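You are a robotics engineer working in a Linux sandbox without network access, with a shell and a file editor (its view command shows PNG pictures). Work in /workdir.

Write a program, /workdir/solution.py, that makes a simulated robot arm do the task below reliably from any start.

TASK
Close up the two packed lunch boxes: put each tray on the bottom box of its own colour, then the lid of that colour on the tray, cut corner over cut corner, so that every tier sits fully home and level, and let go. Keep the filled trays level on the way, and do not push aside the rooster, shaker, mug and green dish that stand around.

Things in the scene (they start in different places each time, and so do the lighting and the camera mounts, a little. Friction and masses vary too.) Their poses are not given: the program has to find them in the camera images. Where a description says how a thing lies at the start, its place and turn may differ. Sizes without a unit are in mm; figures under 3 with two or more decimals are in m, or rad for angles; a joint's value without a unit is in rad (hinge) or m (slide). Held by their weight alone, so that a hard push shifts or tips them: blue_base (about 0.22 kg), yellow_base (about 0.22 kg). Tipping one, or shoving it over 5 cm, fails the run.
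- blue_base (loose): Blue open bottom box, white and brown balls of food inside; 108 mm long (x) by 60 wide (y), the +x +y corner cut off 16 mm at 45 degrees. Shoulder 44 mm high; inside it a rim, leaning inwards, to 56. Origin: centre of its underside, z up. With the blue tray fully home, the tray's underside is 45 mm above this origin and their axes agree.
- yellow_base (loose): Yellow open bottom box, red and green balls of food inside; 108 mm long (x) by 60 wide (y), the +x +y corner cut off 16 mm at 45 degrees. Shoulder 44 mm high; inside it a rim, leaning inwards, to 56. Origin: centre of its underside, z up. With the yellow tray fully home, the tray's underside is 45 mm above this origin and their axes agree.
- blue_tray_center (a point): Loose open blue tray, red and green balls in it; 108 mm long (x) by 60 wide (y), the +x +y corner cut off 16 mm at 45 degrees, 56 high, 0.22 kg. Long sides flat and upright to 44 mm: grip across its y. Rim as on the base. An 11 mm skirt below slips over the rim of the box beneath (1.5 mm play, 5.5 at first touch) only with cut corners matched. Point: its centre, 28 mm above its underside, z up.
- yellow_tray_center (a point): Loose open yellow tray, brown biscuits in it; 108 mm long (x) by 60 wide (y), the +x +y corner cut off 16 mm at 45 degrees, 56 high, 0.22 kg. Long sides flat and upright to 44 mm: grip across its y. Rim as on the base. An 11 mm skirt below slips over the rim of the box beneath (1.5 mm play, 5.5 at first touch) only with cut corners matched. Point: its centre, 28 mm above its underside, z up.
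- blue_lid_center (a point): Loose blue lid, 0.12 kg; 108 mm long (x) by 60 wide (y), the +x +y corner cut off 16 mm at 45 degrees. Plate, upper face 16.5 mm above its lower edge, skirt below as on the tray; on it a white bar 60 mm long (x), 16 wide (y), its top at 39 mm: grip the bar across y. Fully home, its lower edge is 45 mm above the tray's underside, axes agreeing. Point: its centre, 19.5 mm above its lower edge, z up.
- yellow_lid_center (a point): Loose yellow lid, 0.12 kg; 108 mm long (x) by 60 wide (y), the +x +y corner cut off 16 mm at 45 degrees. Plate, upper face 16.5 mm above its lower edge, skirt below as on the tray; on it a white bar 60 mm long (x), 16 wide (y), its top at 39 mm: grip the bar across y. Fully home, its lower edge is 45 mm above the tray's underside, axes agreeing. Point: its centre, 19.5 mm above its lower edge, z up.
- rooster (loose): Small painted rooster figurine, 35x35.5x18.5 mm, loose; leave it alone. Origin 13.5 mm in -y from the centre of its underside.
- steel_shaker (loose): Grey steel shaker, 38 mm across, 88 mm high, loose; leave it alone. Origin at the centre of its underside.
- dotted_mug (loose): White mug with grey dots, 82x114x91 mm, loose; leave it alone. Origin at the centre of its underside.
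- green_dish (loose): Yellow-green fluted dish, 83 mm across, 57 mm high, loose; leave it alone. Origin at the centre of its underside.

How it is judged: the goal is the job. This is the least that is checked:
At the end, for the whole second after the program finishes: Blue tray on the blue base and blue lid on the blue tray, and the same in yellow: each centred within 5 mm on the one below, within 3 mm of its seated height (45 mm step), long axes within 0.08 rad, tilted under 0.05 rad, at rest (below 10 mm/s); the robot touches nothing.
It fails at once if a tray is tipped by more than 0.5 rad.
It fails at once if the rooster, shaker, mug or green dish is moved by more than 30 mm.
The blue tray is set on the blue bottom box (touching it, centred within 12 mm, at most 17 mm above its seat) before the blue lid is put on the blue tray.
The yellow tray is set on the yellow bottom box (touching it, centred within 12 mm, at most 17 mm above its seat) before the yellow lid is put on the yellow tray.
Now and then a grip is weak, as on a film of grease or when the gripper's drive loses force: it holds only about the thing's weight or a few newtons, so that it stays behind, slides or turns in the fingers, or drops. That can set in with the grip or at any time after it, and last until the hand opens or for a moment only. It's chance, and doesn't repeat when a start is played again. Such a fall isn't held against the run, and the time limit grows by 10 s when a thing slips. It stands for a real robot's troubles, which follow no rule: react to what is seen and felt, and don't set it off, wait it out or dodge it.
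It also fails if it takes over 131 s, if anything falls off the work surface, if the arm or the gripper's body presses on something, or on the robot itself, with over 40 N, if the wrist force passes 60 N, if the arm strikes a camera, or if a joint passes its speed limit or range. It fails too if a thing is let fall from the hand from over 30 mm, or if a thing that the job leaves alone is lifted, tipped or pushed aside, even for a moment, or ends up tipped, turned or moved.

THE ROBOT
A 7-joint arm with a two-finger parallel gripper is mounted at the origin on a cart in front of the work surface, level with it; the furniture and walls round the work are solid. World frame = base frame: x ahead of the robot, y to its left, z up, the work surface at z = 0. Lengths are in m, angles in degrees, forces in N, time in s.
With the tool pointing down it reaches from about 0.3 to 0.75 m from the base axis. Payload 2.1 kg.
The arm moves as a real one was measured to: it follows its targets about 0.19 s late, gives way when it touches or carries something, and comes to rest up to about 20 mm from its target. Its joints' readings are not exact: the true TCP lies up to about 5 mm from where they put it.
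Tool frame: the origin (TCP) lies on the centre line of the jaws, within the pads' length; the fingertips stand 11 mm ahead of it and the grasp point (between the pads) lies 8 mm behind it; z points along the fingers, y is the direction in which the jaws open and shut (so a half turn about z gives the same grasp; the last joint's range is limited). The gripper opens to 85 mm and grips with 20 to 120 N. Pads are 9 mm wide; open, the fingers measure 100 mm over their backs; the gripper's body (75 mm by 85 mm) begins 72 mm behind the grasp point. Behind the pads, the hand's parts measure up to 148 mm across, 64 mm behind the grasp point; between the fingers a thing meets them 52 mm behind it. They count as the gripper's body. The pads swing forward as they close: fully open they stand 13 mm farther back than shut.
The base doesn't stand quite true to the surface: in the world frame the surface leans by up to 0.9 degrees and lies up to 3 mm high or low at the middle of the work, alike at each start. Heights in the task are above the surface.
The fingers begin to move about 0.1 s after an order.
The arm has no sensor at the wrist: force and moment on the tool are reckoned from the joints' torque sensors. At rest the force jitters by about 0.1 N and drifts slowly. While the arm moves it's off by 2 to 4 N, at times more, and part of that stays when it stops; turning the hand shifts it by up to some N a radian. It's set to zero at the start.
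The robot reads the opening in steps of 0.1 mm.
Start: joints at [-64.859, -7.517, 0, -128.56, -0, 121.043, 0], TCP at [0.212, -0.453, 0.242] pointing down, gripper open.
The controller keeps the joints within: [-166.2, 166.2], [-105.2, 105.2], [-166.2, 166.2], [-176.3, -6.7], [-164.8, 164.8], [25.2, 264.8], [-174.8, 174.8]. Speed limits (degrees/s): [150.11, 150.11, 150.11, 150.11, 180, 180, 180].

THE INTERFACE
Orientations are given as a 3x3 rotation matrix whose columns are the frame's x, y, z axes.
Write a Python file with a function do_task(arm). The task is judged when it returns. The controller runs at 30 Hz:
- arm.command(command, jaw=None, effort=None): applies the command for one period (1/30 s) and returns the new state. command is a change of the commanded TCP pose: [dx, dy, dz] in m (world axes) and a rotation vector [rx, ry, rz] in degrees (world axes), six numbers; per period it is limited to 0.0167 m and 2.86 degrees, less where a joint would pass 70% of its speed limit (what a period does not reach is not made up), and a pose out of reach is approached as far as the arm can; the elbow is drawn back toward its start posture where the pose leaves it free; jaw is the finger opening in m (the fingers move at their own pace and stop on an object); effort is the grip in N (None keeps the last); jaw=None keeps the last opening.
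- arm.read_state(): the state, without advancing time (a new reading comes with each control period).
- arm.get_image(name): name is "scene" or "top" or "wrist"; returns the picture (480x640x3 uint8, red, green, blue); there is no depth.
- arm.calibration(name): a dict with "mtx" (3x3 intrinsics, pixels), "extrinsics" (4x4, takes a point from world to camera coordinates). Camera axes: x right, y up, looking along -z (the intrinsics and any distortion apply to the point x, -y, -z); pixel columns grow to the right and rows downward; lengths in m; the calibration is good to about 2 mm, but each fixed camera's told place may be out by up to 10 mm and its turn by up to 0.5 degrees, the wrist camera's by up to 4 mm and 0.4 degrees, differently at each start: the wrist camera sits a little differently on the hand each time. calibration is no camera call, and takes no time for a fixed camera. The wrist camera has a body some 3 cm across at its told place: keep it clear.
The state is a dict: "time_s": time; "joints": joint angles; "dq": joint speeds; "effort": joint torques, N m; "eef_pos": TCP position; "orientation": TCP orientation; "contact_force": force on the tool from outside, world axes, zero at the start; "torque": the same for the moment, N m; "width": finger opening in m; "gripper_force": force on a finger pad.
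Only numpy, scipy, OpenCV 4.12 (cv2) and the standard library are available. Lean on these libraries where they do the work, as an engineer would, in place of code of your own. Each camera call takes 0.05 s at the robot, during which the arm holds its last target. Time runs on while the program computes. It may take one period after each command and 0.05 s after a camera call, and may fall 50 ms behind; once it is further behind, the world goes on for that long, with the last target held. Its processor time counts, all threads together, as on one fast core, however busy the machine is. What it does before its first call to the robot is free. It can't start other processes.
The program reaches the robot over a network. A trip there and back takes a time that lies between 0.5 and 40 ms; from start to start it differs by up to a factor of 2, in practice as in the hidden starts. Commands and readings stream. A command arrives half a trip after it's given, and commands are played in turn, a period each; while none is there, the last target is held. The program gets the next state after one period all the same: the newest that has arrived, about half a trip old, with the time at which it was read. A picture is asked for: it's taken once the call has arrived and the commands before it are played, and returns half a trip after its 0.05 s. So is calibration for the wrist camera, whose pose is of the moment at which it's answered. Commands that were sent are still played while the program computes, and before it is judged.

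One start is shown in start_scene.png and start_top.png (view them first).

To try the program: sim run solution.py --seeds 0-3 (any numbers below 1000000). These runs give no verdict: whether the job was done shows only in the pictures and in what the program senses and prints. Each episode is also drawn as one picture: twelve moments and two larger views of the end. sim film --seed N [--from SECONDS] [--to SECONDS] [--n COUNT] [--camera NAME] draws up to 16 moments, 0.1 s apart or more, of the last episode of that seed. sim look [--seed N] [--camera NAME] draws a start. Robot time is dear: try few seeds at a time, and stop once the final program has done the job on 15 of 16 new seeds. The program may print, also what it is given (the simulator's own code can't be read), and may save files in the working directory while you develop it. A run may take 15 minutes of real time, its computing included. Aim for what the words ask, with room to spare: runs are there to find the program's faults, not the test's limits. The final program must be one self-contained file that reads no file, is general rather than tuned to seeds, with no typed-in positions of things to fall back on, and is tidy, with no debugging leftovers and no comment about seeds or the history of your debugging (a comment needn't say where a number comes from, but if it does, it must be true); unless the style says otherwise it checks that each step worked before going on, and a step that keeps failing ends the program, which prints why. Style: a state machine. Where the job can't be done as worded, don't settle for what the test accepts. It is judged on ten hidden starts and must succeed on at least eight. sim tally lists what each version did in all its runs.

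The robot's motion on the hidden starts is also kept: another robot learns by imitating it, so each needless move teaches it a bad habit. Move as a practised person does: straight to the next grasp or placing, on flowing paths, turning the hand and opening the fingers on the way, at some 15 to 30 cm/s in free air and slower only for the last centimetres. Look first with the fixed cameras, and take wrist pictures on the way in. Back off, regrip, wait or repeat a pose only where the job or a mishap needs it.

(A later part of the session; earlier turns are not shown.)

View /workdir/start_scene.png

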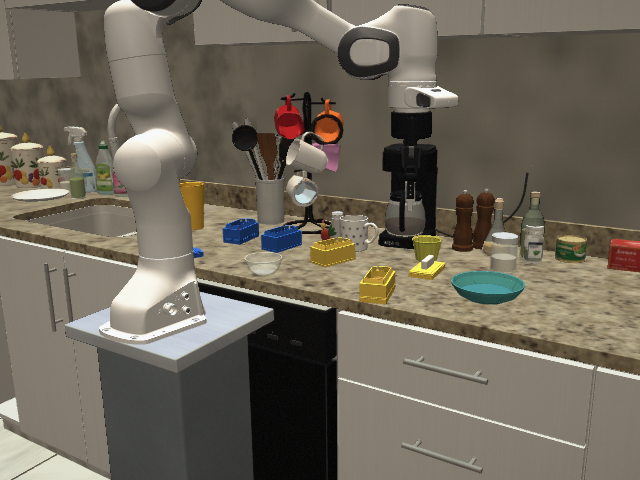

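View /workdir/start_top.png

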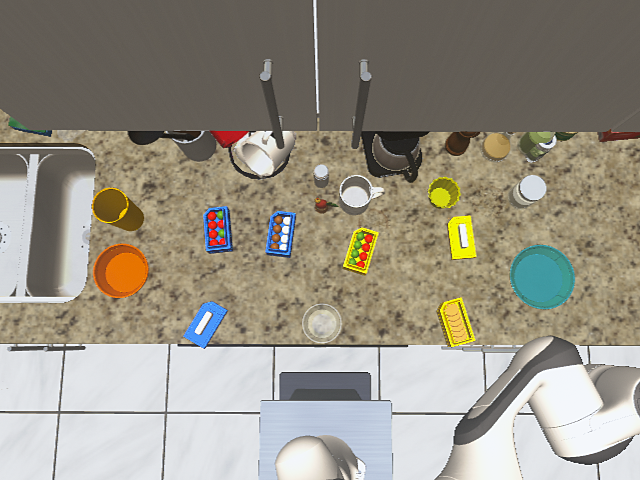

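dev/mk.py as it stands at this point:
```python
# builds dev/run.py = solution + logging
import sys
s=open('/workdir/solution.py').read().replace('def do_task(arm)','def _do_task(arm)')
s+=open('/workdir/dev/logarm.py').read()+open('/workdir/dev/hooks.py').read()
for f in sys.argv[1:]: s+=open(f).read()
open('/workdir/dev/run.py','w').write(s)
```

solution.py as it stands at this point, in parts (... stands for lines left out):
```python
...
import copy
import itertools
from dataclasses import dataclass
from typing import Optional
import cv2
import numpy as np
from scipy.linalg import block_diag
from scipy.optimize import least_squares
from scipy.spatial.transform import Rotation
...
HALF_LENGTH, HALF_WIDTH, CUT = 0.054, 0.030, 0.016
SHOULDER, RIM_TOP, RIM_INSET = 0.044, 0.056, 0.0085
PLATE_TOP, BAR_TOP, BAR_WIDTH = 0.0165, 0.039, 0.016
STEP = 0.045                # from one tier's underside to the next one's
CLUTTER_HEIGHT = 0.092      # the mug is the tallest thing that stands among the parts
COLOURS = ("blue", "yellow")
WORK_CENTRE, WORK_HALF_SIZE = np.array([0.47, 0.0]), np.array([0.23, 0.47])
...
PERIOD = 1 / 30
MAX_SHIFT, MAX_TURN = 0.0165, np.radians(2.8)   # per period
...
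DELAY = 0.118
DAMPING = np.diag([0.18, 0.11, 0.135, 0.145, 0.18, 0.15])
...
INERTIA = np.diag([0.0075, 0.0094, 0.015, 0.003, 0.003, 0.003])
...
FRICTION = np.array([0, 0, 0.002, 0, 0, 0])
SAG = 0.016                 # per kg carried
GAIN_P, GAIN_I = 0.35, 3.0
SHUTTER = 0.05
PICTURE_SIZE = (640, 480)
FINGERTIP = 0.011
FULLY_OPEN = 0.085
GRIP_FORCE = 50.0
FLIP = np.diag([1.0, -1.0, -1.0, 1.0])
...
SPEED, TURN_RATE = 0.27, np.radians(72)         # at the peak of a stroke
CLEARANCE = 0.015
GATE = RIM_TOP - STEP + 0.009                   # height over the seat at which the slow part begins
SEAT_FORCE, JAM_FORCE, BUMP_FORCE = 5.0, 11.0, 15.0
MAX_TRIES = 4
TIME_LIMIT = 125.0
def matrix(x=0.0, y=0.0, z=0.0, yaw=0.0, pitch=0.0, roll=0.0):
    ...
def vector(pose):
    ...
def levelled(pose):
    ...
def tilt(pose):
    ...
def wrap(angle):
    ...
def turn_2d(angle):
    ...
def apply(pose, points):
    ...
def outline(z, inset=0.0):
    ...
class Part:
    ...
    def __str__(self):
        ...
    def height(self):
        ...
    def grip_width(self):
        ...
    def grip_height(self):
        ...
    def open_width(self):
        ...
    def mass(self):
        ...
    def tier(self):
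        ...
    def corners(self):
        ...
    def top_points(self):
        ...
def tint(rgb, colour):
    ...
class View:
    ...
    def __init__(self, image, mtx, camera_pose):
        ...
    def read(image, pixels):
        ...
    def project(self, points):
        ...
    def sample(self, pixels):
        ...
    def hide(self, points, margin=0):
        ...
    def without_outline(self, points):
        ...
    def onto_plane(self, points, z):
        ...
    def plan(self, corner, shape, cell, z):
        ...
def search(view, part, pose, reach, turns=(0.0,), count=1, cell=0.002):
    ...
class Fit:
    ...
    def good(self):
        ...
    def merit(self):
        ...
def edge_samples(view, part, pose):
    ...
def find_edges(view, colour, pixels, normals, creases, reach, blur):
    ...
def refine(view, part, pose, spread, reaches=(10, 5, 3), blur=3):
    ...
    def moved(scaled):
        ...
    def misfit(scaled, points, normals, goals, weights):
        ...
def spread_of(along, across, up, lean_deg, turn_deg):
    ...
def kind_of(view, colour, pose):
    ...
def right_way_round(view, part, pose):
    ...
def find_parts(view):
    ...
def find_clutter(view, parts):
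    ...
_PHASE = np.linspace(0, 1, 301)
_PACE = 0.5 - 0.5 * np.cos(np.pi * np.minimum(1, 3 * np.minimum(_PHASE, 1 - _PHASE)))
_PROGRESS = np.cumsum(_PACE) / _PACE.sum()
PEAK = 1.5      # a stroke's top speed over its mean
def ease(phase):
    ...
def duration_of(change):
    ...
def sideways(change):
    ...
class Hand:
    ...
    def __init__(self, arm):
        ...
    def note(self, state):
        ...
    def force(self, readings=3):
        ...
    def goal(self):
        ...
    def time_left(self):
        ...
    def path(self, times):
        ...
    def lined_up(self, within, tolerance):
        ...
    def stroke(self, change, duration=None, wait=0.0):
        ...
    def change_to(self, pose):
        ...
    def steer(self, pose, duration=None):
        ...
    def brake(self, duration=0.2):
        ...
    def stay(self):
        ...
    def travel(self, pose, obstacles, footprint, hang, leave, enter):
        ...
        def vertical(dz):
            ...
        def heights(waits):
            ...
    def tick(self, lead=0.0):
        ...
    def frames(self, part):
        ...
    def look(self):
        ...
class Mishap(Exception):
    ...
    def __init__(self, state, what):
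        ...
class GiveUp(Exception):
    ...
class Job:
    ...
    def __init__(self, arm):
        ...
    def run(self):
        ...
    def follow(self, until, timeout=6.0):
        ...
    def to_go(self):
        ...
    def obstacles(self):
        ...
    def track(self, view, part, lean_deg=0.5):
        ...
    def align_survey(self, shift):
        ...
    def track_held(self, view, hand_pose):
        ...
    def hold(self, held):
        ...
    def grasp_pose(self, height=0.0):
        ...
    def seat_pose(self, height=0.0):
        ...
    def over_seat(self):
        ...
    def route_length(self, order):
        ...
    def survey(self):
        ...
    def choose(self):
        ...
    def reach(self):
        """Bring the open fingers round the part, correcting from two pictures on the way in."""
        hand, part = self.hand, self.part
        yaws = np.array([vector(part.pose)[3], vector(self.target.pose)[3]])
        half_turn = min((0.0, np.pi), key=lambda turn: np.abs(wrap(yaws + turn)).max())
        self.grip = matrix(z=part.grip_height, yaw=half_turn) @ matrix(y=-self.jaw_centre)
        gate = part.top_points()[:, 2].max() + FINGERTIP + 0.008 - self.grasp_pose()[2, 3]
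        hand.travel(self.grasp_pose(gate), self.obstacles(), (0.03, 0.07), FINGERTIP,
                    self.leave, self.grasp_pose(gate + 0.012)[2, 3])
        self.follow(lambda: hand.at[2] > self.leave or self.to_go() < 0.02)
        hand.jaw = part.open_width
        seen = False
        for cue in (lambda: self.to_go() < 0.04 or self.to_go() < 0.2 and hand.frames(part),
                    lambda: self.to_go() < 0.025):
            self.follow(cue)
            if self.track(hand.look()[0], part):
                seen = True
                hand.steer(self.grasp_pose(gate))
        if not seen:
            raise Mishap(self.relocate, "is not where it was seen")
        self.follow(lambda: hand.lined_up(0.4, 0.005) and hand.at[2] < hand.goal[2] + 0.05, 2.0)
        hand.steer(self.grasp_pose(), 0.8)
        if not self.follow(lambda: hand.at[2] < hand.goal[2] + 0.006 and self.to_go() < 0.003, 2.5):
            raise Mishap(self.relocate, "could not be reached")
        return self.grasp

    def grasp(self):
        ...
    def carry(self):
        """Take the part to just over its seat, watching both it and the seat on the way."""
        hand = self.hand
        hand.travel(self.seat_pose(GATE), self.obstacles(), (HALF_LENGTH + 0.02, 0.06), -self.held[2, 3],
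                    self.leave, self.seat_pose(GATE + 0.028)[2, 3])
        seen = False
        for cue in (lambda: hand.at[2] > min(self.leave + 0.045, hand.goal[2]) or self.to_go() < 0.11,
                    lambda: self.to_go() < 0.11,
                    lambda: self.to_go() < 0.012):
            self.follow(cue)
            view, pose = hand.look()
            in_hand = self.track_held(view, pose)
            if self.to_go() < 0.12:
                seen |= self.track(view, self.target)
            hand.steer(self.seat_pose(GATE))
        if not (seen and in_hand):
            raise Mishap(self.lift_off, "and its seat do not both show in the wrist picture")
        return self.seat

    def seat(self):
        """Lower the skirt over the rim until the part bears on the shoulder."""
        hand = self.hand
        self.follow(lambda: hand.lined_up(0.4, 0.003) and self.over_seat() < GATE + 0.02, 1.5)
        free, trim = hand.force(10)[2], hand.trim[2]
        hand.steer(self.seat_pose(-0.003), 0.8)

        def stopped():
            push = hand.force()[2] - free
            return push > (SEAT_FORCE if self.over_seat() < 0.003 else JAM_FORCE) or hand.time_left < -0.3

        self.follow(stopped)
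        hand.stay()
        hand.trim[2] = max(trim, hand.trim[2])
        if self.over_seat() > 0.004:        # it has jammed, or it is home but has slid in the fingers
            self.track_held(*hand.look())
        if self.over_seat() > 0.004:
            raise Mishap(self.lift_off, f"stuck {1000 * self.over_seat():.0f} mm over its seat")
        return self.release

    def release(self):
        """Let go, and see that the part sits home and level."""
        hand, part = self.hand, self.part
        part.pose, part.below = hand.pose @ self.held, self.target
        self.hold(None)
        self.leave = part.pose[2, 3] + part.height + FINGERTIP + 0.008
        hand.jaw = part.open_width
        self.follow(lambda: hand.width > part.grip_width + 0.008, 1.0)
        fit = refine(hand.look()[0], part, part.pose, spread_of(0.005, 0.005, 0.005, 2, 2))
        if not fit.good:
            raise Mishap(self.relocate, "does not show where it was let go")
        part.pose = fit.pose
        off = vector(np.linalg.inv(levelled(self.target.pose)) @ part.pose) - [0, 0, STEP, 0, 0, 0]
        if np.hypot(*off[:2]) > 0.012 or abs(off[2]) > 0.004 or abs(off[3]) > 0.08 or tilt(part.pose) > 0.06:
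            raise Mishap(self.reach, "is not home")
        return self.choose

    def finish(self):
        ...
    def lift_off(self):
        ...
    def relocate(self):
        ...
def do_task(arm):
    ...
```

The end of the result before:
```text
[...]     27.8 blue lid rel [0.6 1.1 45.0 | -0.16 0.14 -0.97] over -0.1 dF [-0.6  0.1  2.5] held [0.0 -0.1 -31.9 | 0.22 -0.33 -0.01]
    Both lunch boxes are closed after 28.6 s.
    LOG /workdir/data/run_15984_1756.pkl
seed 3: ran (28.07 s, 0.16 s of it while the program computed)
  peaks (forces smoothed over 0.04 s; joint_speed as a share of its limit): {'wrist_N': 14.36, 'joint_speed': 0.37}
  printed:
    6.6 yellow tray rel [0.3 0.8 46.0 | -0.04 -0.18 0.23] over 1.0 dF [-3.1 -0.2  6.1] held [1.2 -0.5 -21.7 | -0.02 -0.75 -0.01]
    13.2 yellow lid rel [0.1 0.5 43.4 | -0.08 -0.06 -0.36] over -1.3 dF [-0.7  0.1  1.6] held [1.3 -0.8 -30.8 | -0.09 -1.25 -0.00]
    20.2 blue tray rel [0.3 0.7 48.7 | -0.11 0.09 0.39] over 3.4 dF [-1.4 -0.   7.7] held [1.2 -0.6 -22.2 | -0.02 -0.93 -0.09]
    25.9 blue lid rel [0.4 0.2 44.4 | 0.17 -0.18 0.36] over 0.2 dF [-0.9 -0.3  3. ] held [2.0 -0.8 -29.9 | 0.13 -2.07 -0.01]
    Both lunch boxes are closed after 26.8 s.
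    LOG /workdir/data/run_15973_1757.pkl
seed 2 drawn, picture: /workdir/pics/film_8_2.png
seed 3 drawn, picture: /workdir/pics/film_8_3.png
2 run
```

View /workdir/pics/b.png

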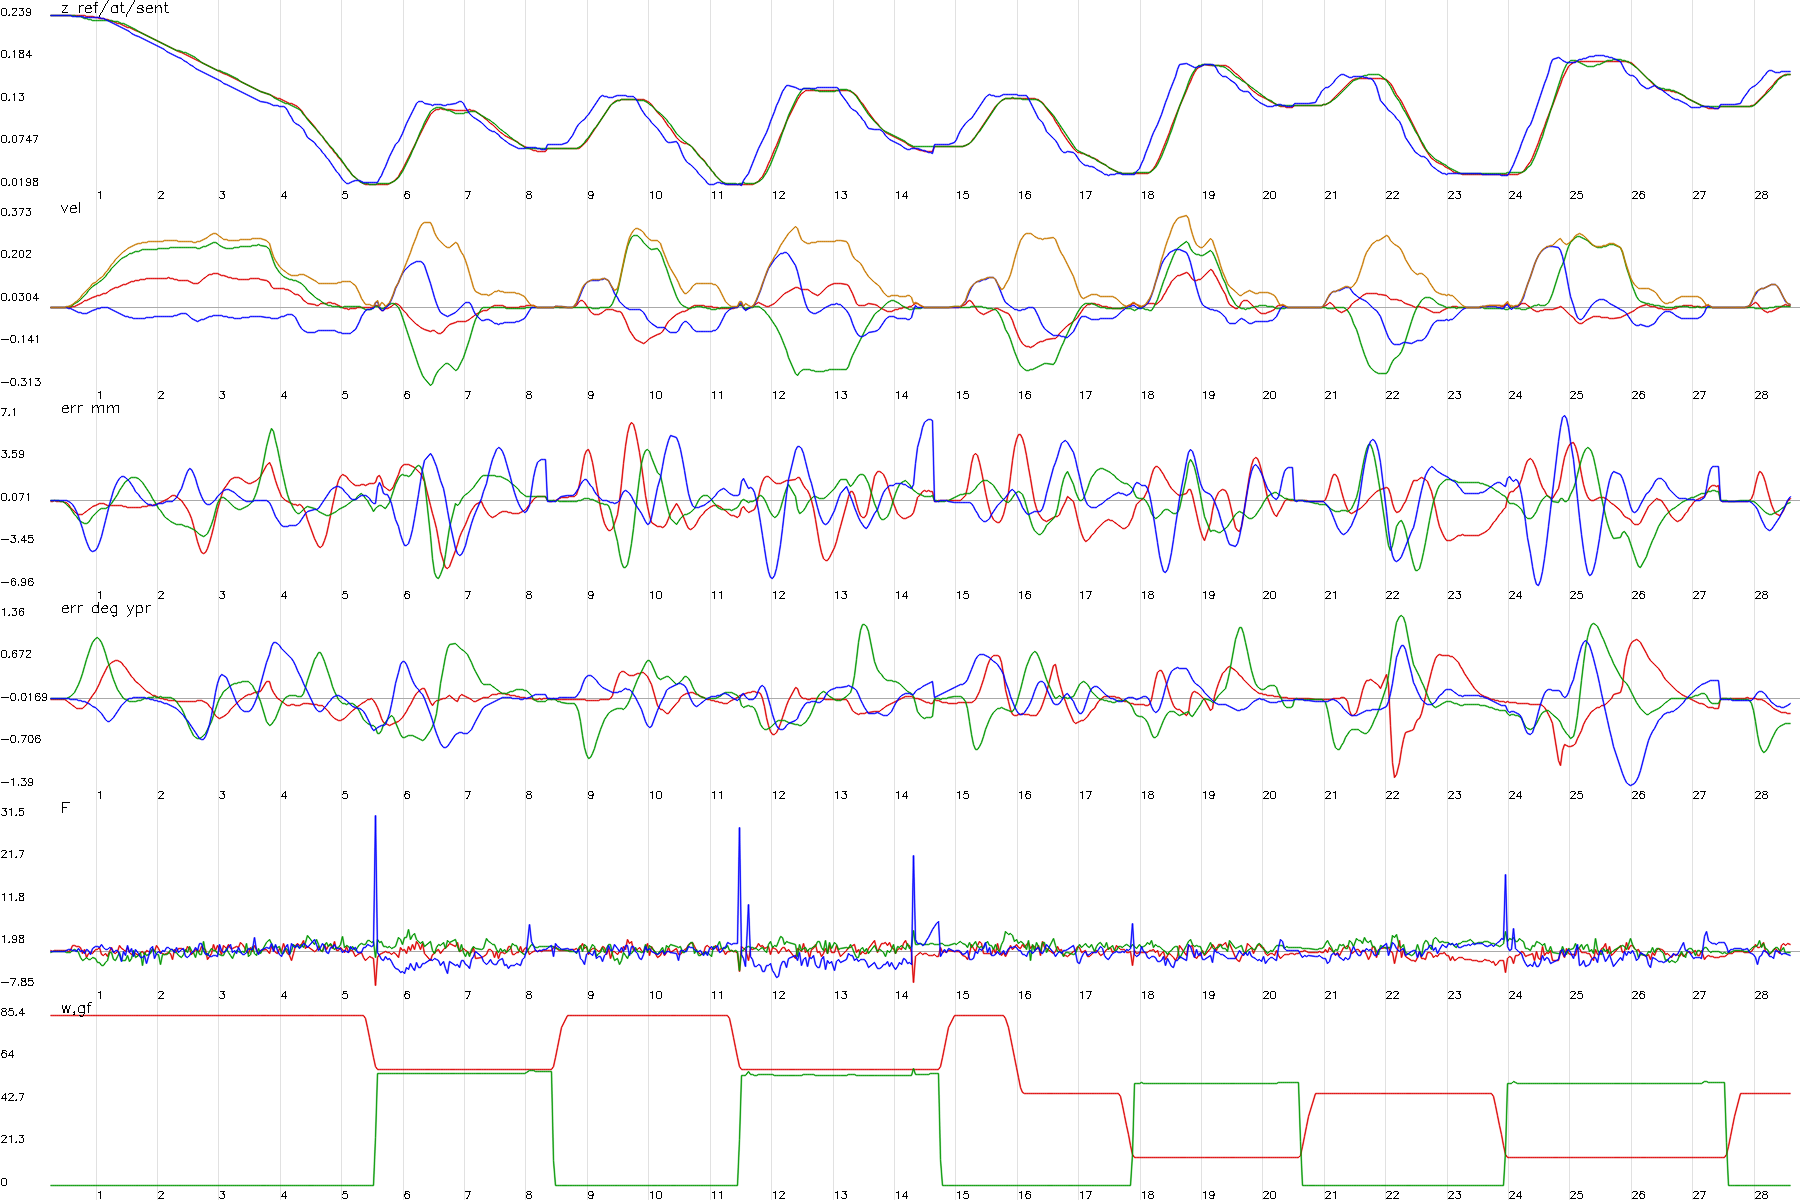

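```bash
cd /workdir; python3 dev/show.py run_15984 11.5 21 ; cp pics/a.png pics/c.png; python3 dev/show.py run_15973 16 26.5
```

View /workdir/pics/c.png

View /workdir/pics/film_8_3.png

```text
11.52 carry yellow tray
 img 12.35 [416. 199. 123.]
      yellow tray [413.6 209.3  89.7] [-20.1  -1.2  -0.5] sup 1.00 len 0.21 err 0.18
 img 13.18 [480. -14. 143.]
      yellow tray [475.9  -1.6 120.1] [-18.8  -0.1   0.3] sup 1.00 len 0.19 err 0.30
      yellow base [496.4 -84.2  -1.3] [-19.1  -0.3   0. ] sup 1.00 len 0.12 err 0.18
 img 13.65 [497. -83. 105.]
      yellow tray [496.2 -80.5  87. ] [-19.1   1.   -0.2] sup 1.00 len 0.15 err 0.23
      yellow base [496.8 -80.9  -1.4] [-18.6  -0.5  -0. ] sup 1.00 len 0.15 err 0.25
13.65 seat yellow tray
14.62 release yellow tray
 img 14.95 [497. -80.  70.]
      yellow tray [497.2 -80.5  46.9] [-18.6  -0.2  -0.4] sup 0.90 len 0.35 err 0.84
14.95 choose yellow tray
14.95 reach yellow lid
 img 16.55 [ 406. -245.  113.]
      yellow lid [ 369.2 -303.     2.4] [-1.4 -0.1 -0.6] sup 1.00 len 0.35 err 0.51
 img 16.88 [ 374. -298.   74.]
      yellow lid [ 371.3 -302.2    1.5] [-1.6  0.2 -0.7] sup 1.00 len 0.28 err 0.31
17.55 grasp yellow lid
17.92 carry yellow lid
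 img 18.72 [ 413. -229.  137.]
      yellow lid [ 407.9 -241.5   93. ] [-6.3 -1.1  0.7] sup 1.00 len 0.24 err 0.27
 img 19.12 [ 462. -138.  175.]
      yellow lid [ 456.9 -148.9  142.8] [-13.5  -0.7   0.1] sup 1.00 len 0.17 err 0.31
      yellow tray [498.5 -80.5  47.3] [-18.6  -0.2  -0.1] sup 1.00 len 0.33 err 0.65
 img 19.52 [495. -82. 163.]
      yellow lid [496.2 -83.8 133.6] [-17.9   0.5  -0.1] sup 1.00 len 0.11 err 0.29
      yellow tray [496.7 -81.1  45.7] [-18.4  -0.   -0.2] sup 1.00 len 0.24 err 0.70
19.52 seat yellow lid
20.48 release yellow lid
 img 20.82 [496. -81. 123.]
      yellow lid [496.7 -80.7  90.7] [-18.4  -0.3  -0.1] sup 1.00 len 0.41 err 0.69
20.82 choose yellow lid
20.82 reach blue lid
16.15 carry blue tray
 img 16.93 [361. 231. 123.]
      blue tray [359.8 241.2  88.3] [-4.4 -1.1 -0.6] sup 1.00 len 0.21 err 0.36
 img 18.07 [450. -61. 165.]
      blue tray [448.3 -48.5 145.5] [2.1 0.  0. ] sup 0.98 len 0.15 err 0.43
      blue base [ 466.3 -123.1    1.1] [ 2.8 -0.3 -0. ] sup 1.00 len 0.21 err 0.32
 img 18.52 [ 469. -124.  108.]
      blue tray [ 468.3 -121.3   92. ] [ 2.9  0.5 -0.4] sup 1.00 len 0.15 err 0.38
      blue base [ 467.3 -121.2    0.6] [ 2.8 -0.4 -0.1] sup 0.98 len 0.15 err 0.31
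18.52 seat blue tray
19.82 release blue tray
 img 20.19 [ 468. -120.   71.]
      blue tray [ 467.6 -120.5   49.4] [2.7 0.1 0.4] sup 0.95 len 0.37 err 0.71
20.19 choose blue tray
20.19 reach blue lid
 img 21.48 [ 405. -191.  133.]
      blue lid [ 354.8 -245.1    3.6] [-21.   -0.4  -0.4] sup 0.82 len 0.29 err 0.89
 img 21.88 [ 357. -241.  110.]
      blue lid [ 358.2 -243.8    2.9] [-20.6  -0.1  -0.5] sup 1.00 len 0.31 err 0.29
22.58 grasp blue lid
22.95 carry blue lid
 img 23.76 [ 375. -223.  139.]
      blue lid [ 372.  -230.1   97.6] [-17.7  -1.4   0.7] sup 0.99 len 0.24 err 0.26
 img 24.13 [ 429. -162.  178.]
      blue lid [ 422.4 -171.9  148.6] [-7.3 -1.7 -0.1] sup 0.98 len 0.19 err 0.24
      blue tray [ 467.4 -122.4   49.1] [2.9 0.2 0.4] sup 0.84 len 0.24 err 0.71
 img 24.51 [ 467. -122.  163.]
      blue lid [ 467.4 -123.2  137.3] [ 2.1 -0.2  0.1] sup 0.97 len 0.18 err 0.29
      blue tray [ 466.7 -121.8   48.2] [2.9 0.4 0.4] sup 0.99 len 0.24 err 0.66
24.51 seat blue lid
25.51 release blue lid
 img 25.88 [ 466. -120.  123.]
      blue lid [ 467.  -121.5   92.6] [ 3.1 -0.2  0.4] sup 1.00 len 0.41 err 0.61
25.88 choose blue lid
25.88 finish blue lid
```

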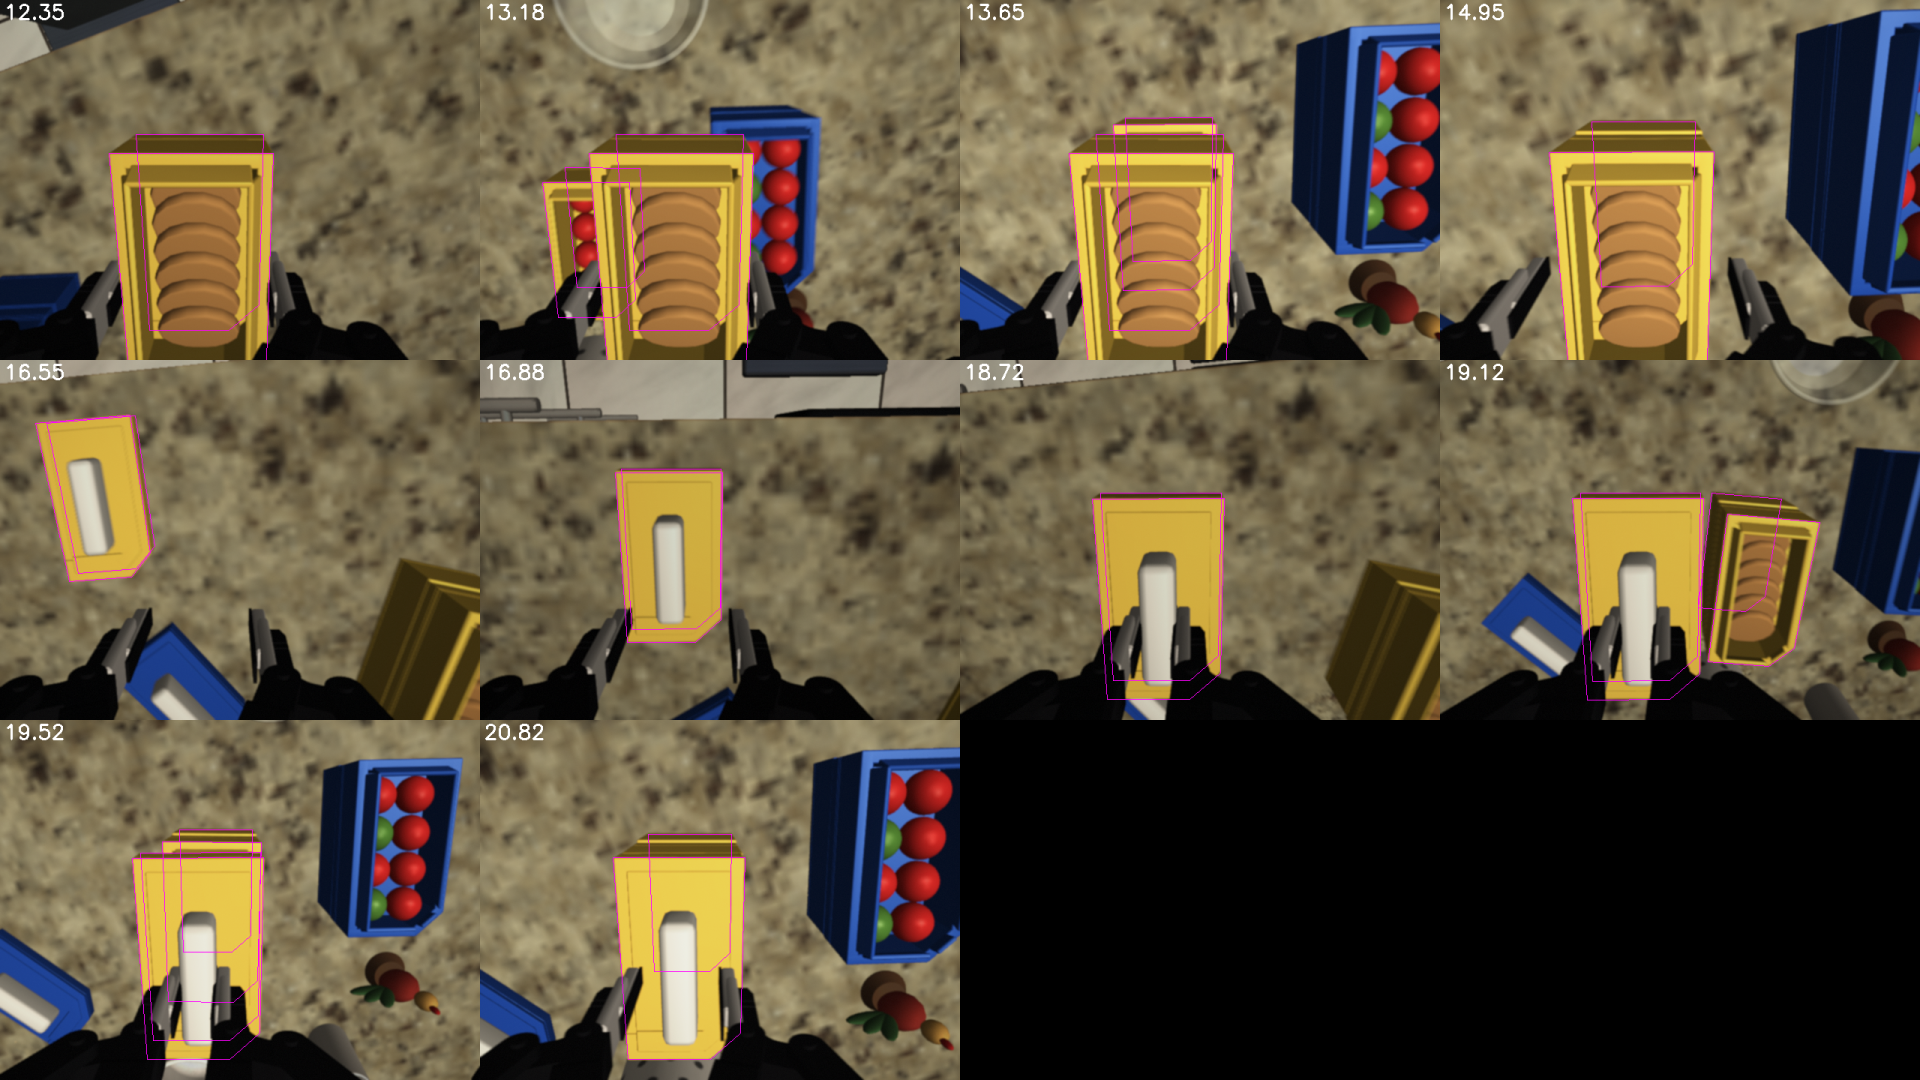

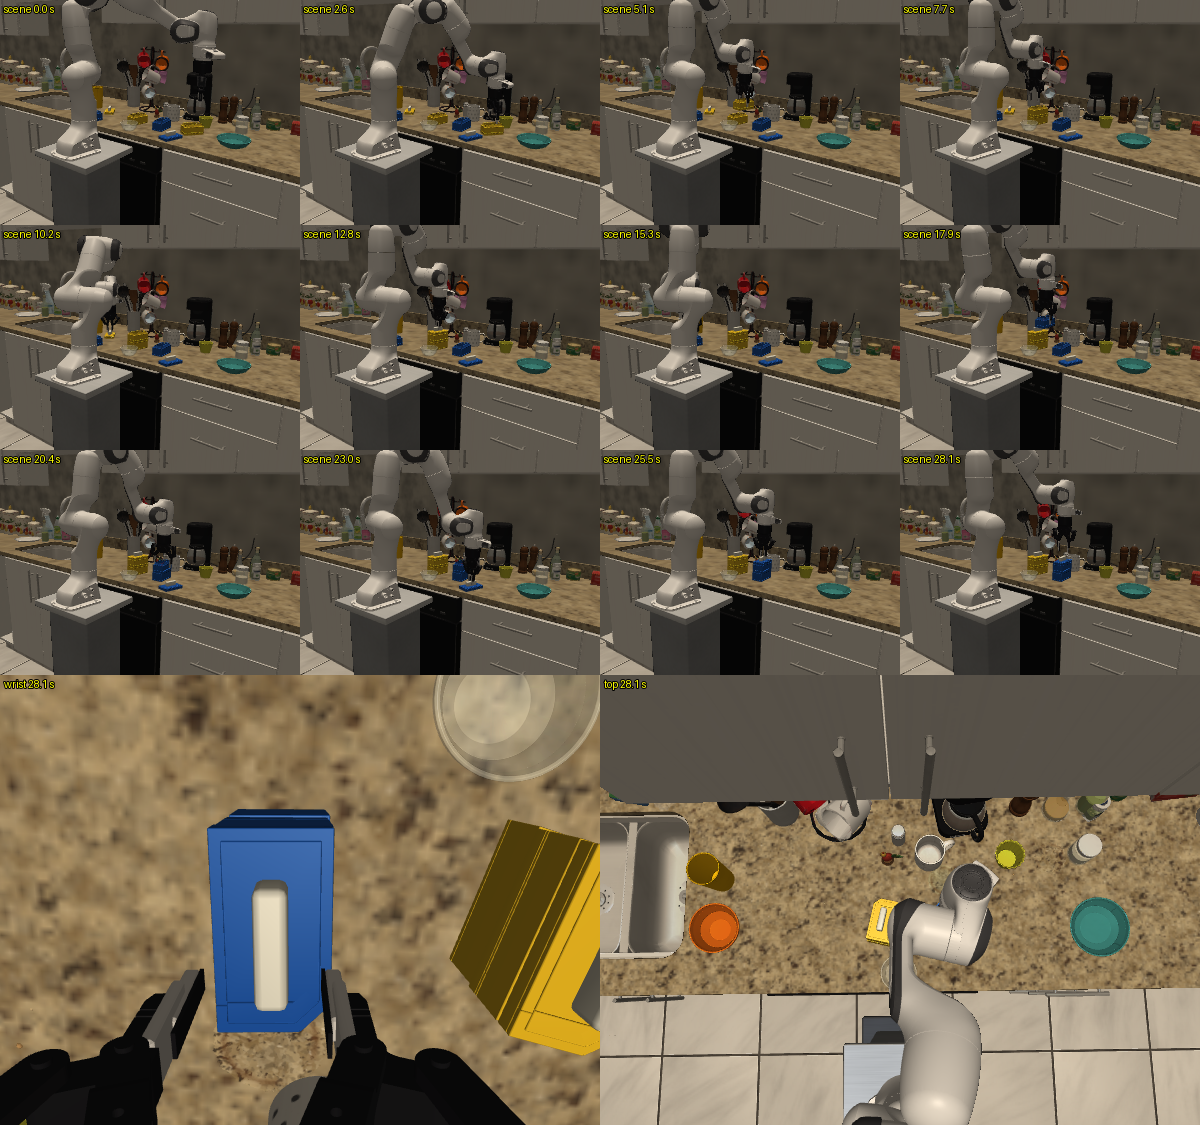

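```bash
cd /workdir; python3 - <<'E'
s=open('solution.py').read()
s=s.replace('''hand.goal[2]) or self.to_go() < 0.11,
                    lambda: self.to_go() < 0.11,''','''hand.goal[2]) or self.to_go() < 0.15,
                    lambda: self.to_go() < 0.15,''')
s=s.replace("if self.to_go() < 0.12:","if self.to_go() < 0.15:")
s=s.replace("self.to_go() < 0.003, 2.5)","self.to_go() < 0.006, 2.5)")
s=s.replace("if self.over_seat() > 0.004:","if self.over_seat() > 0.006:").replace("abs(off[2]) > 0.004","abs(off[2]) > 0.005").replace("tilt(part.pose) > 0.06","tilt(part.pose) > 0.05")
s=s.replace("self.over_seat() < 0.003 else","self.over_seat() < 0.004 else")
open('solution.py','w').write(s)
E
python3 dev/mk.py;sim run dev/run.py --seeds 4-9
```

```text
seed 4: ran (31.11 s, 0.17 s of it while the program computed)
  peaks (forces smoothed over 0.04 s; joint_speed as a share of its limit): {'wrist_N': 8.47, 'joint_speed': 0.48}
  printed:
    6.8 blue tray rel [0.5 0.7 46.8 | -0.23 -0.52 -1.06] over 2.2 dF [-2.9 -0.7  9.3] held [1.0 -0.5 -21.0 | -0.07 -0.84 -0.04]
    14.5 yellow tray rel [0.5 0.5 45.2 | -0.02 -0.23 0.50] over 0.4 dF [ 0.  -0.   3.1] held [-0.6 -0.5 -21.5 | -0.12 -0.62 -0.08]
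    21.9 blue lid rel [-0.2 0.5 45.6 | 0.24 0.02 0.12] over 0.9 dF [-1.1  0.9  5.1] held [1.4 -0.8 -33.3 | 0.13 -1.30 -0.00]
    29.0 yellow lid rel [-0.7 0.4 42.3 | 0.22 -0.56 0.23] over -1.6 dF [-0.4 -0.8  3.6] held [1.2 -0.7 -32.9 | 0.14 -1.48 -0.01]
    Both lunch boxes are closed after 29.8 s.
    LOG /workdir/data/run_16114_1868.pkl
seed 5: ran (30.45 s, 0.17 s of it while the program computed)
  peaks (forces smoothed over 0.04 s; joint_speed as a share of its limit): {'wrist_N': 19.49, 'joint_speed': 0.37}
  printed:
    6.2 blue tray rel [0.9 0.5 47.1 | -0.53 -0.28 0.11] over 1.2 dF [-0.8 -1.5  5.1] held [1.1 0.4 -21.5 | 0.00 -0.03 -0.03]
    13.6 blue lid rel [-0.5 1.0 45.1 | -0.51 -0.25 -0.39] over 0.5 dF [ 0.  -0.3  0.9] held [1.1 0.2 -31.9 | 0.07 -1.43 -0.01]
    20.4 s: yellow tray stuck 6 mm over its seat
    22.2 yellow tray rel [1.4 1.8 49.2 | -0.09 -0.37 -1.42] over 4.8 dF [-2.8  0.3  9.9] held [1.6 0.3 -20.8 | 0.05 -0.93 -0.05]
    28.3 yellow lid rel [0.2 0.4 44.8 | -0.23 0.13 -0.52] over -0.4 dF [-0.5 -0.   0.5] held [0.6 0.3 -31.2 | -0.01 -1.41 -0.01]
    Both lunch boxes are closed after 29.1 s.
    LOG /workdir/data/run_16115_1867.pkl
seed 6: ran (29.4 s, 0.17 s of it while the program computed)
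  peaks (forces smoothed over 0.04 s; joint_speed as a share of its limit): {'wrist_N': 17.72, 'joint_speed': 0.45}
  printed:
    6.2 yellow tray rel [0.8 1.0 47.0 | 0.09 -0.09 0.16] over 1.7 dF [-0.1  1.2  4.1] held [1.5 0.5 -22.0 | -0.04 -0.48 -0.10]
    12.2 yellow lid rel [-0.3 0.3 45.2 | -0.09 -0.32 -0.01] over 0.3 dF [-0.5  1.1  4. ] held [0.1 0.4 -32.4 | 0.18 -0.70 -0.02]
    18.9 s: blue tray stuck 6 mm over its seat
    20.7 blue tray rel [2.2 1.6 49.4 | 0.19 -0.34 -1.12] over 4.7 dF [-1.1  1.7  7.8] held [1.6 0.5 -20.6 | 0.13 -1.35 -0.07]
    27.2 blue lid rel [0.4 0.8 44.9 | -0.04 0.30 -0.54] over -0.6 dF [0.4 0.8 2.5] held [-0.5 0.4 -30.8 | -0.06 -1.34 -0.01]
    Both lunch boxes are closed after 28.1 s.
    LOG /workdir/data/run_16109_1871.pkl
seed 7: ran (26.57 s, 0.18 s of it while the program computed)
  peaks (forces smoothed over 0.04 s; joint_speed as a share of its limit): {'wrist_N': 10.46, 'joint_speed': 0.57}
  printed:
    5.3 blue tray rel [0.6 1.1 46.8 | -0.15 -0.56 -0.80] over 2.2 dF [-0.6  0.   6.3] held [0.4 -1.8 -54.4 | 0.30 -1.75 -0.05]
    11.8 yellow tray rel [1.4 0.7 46.4 | 0.11 -0.21 0.25] over 1.4 dF [-0.1 -2.1  5.5] held [-0.3 -1.6 -22.2 | 0.07 -0.79 -0.03]
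    17.7 yellow lid rel [-0.3 0.1 41.8 | 0.11 -0.12 -0.10] over -1.8 dF [-0.1  0.1  1.1] held [-1.5 -1.6 -32.9 | -0.04 -1.84 -0.01]
    24.4 blue lid rel [0.6 0.3 44.0 | -0.12 0.23 0.29] over -0.7 dF [-1.4 -0.3  0.4] held [0.3 -1.8 -32.7 | 0.12 -2.03 -0.02]
    Both lunch boxes are closed after 25.2 s.
    LOG /workdir/data/run_16112_1874.pkl
seed 8: ran (28.03 s, 0.17 s of it while the program computed)
  peaks (forces smoothed over 0.04 s; joint_speed as a share of its limit): {'wrist_N': 14.13, 'joint_speed': 0.52}
  printed:
    6.7 yellow tray rel [-0.4 0.1 49.7 | 0.07 -0.47 0.61] over 4.1 dF [-1.2 -1.1  5.6] held [1.0 -2.0 -21.5 | 0.02 -0.16 -0.10]
    12.5 yellow lid rel [0.5 -0.4 43.3 | 0.42 -0.09 0.70] over -1.0 dF [-1.  -1.7  1.5] held [0.4 -1.9 -31.0 | 0.11 -1.86 -0.01]
    17.5 s: blue tray and its seat do not both show in the wrist picture
    19.7 blue tray rel [0.1 0.7 49.2 | -0.22 -0.06 -0.94] over 4.5 dF [-2.1 -0.   6.4] held [2.2 -2.0 -20.8 | -0.05 -1.17 -0.02]
    25.9 blue lid rel [-0.1 0.4 43.7 | 0.47 -0.08 -0.26] over -0.8 dF [-0.8 -0.8  1.1] held [-0.6 -2.0 -30.8 | -0.00 -1.75 -0.01]
    Both lunch boxes are closed after 26.7 s.
    LOG /workdir/data/run_16179_1918.pkl
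seed 9: ran (31.06 s, 0.14 s of it while the program computed)
  peaks (forces smoothed over 0.04 s; joint_speed as a share of its limit): {'wrist_N': 11.01, 'joint_speed': 0.54}
  printed:
    8.5 yellow tray rel [0.6 0.4 46.9 | -0.04 0.35 0.31] over 1.9 dF [-1.5 -0.8  3.5] held [-0.9 1.0 -20.3 | -0.03 -0.42 -0.05]
    15.8 blue tray rel [-1.5 1.6 42.6 | -0.08 -0.36 -0.99] over -2.0 dF [-0.4  0.1 -1.5] held [-0.0 1.0 -21.8 | 0.04 -0.85 -0.05]
    22.0 blue lid rel [1.1 -0.7 45.6 | -0.16 0.15 -0.51] over 1.7 dF [-0.3  0.5  1.9] held [-0.4 0.8 -29.1 | 0.22 -1.91 -0.01]
    28.9 yellow lid rel [0.8 0.2 44.7 | -0.21 0.43 0.07] over 0.0 dF [-0.   0.6  4.2] held [1.0 0.9 -31.4 | 0.09 -0.51 -0.01]
    Both lunch boxes are closed after 29.7 s.
    LOG /workdir/data/run_16181_1921.pkl
seed 4 drawn, picture: /workdir/pics/film_14_4.png
seed 5 drawn, picture: /workdir/pics/film_14_5.png
seed 6 drawn, picture: /workdir/pics/film_14_6.png
seed 7 drawn, picture: /workdir/pics/film_14_7.png
seed 8 drawn, picture: /workdir/pics/film_14_8.png
seed 9 drawn, picture: /workdir/pics/film_14_9.png
6 run
```

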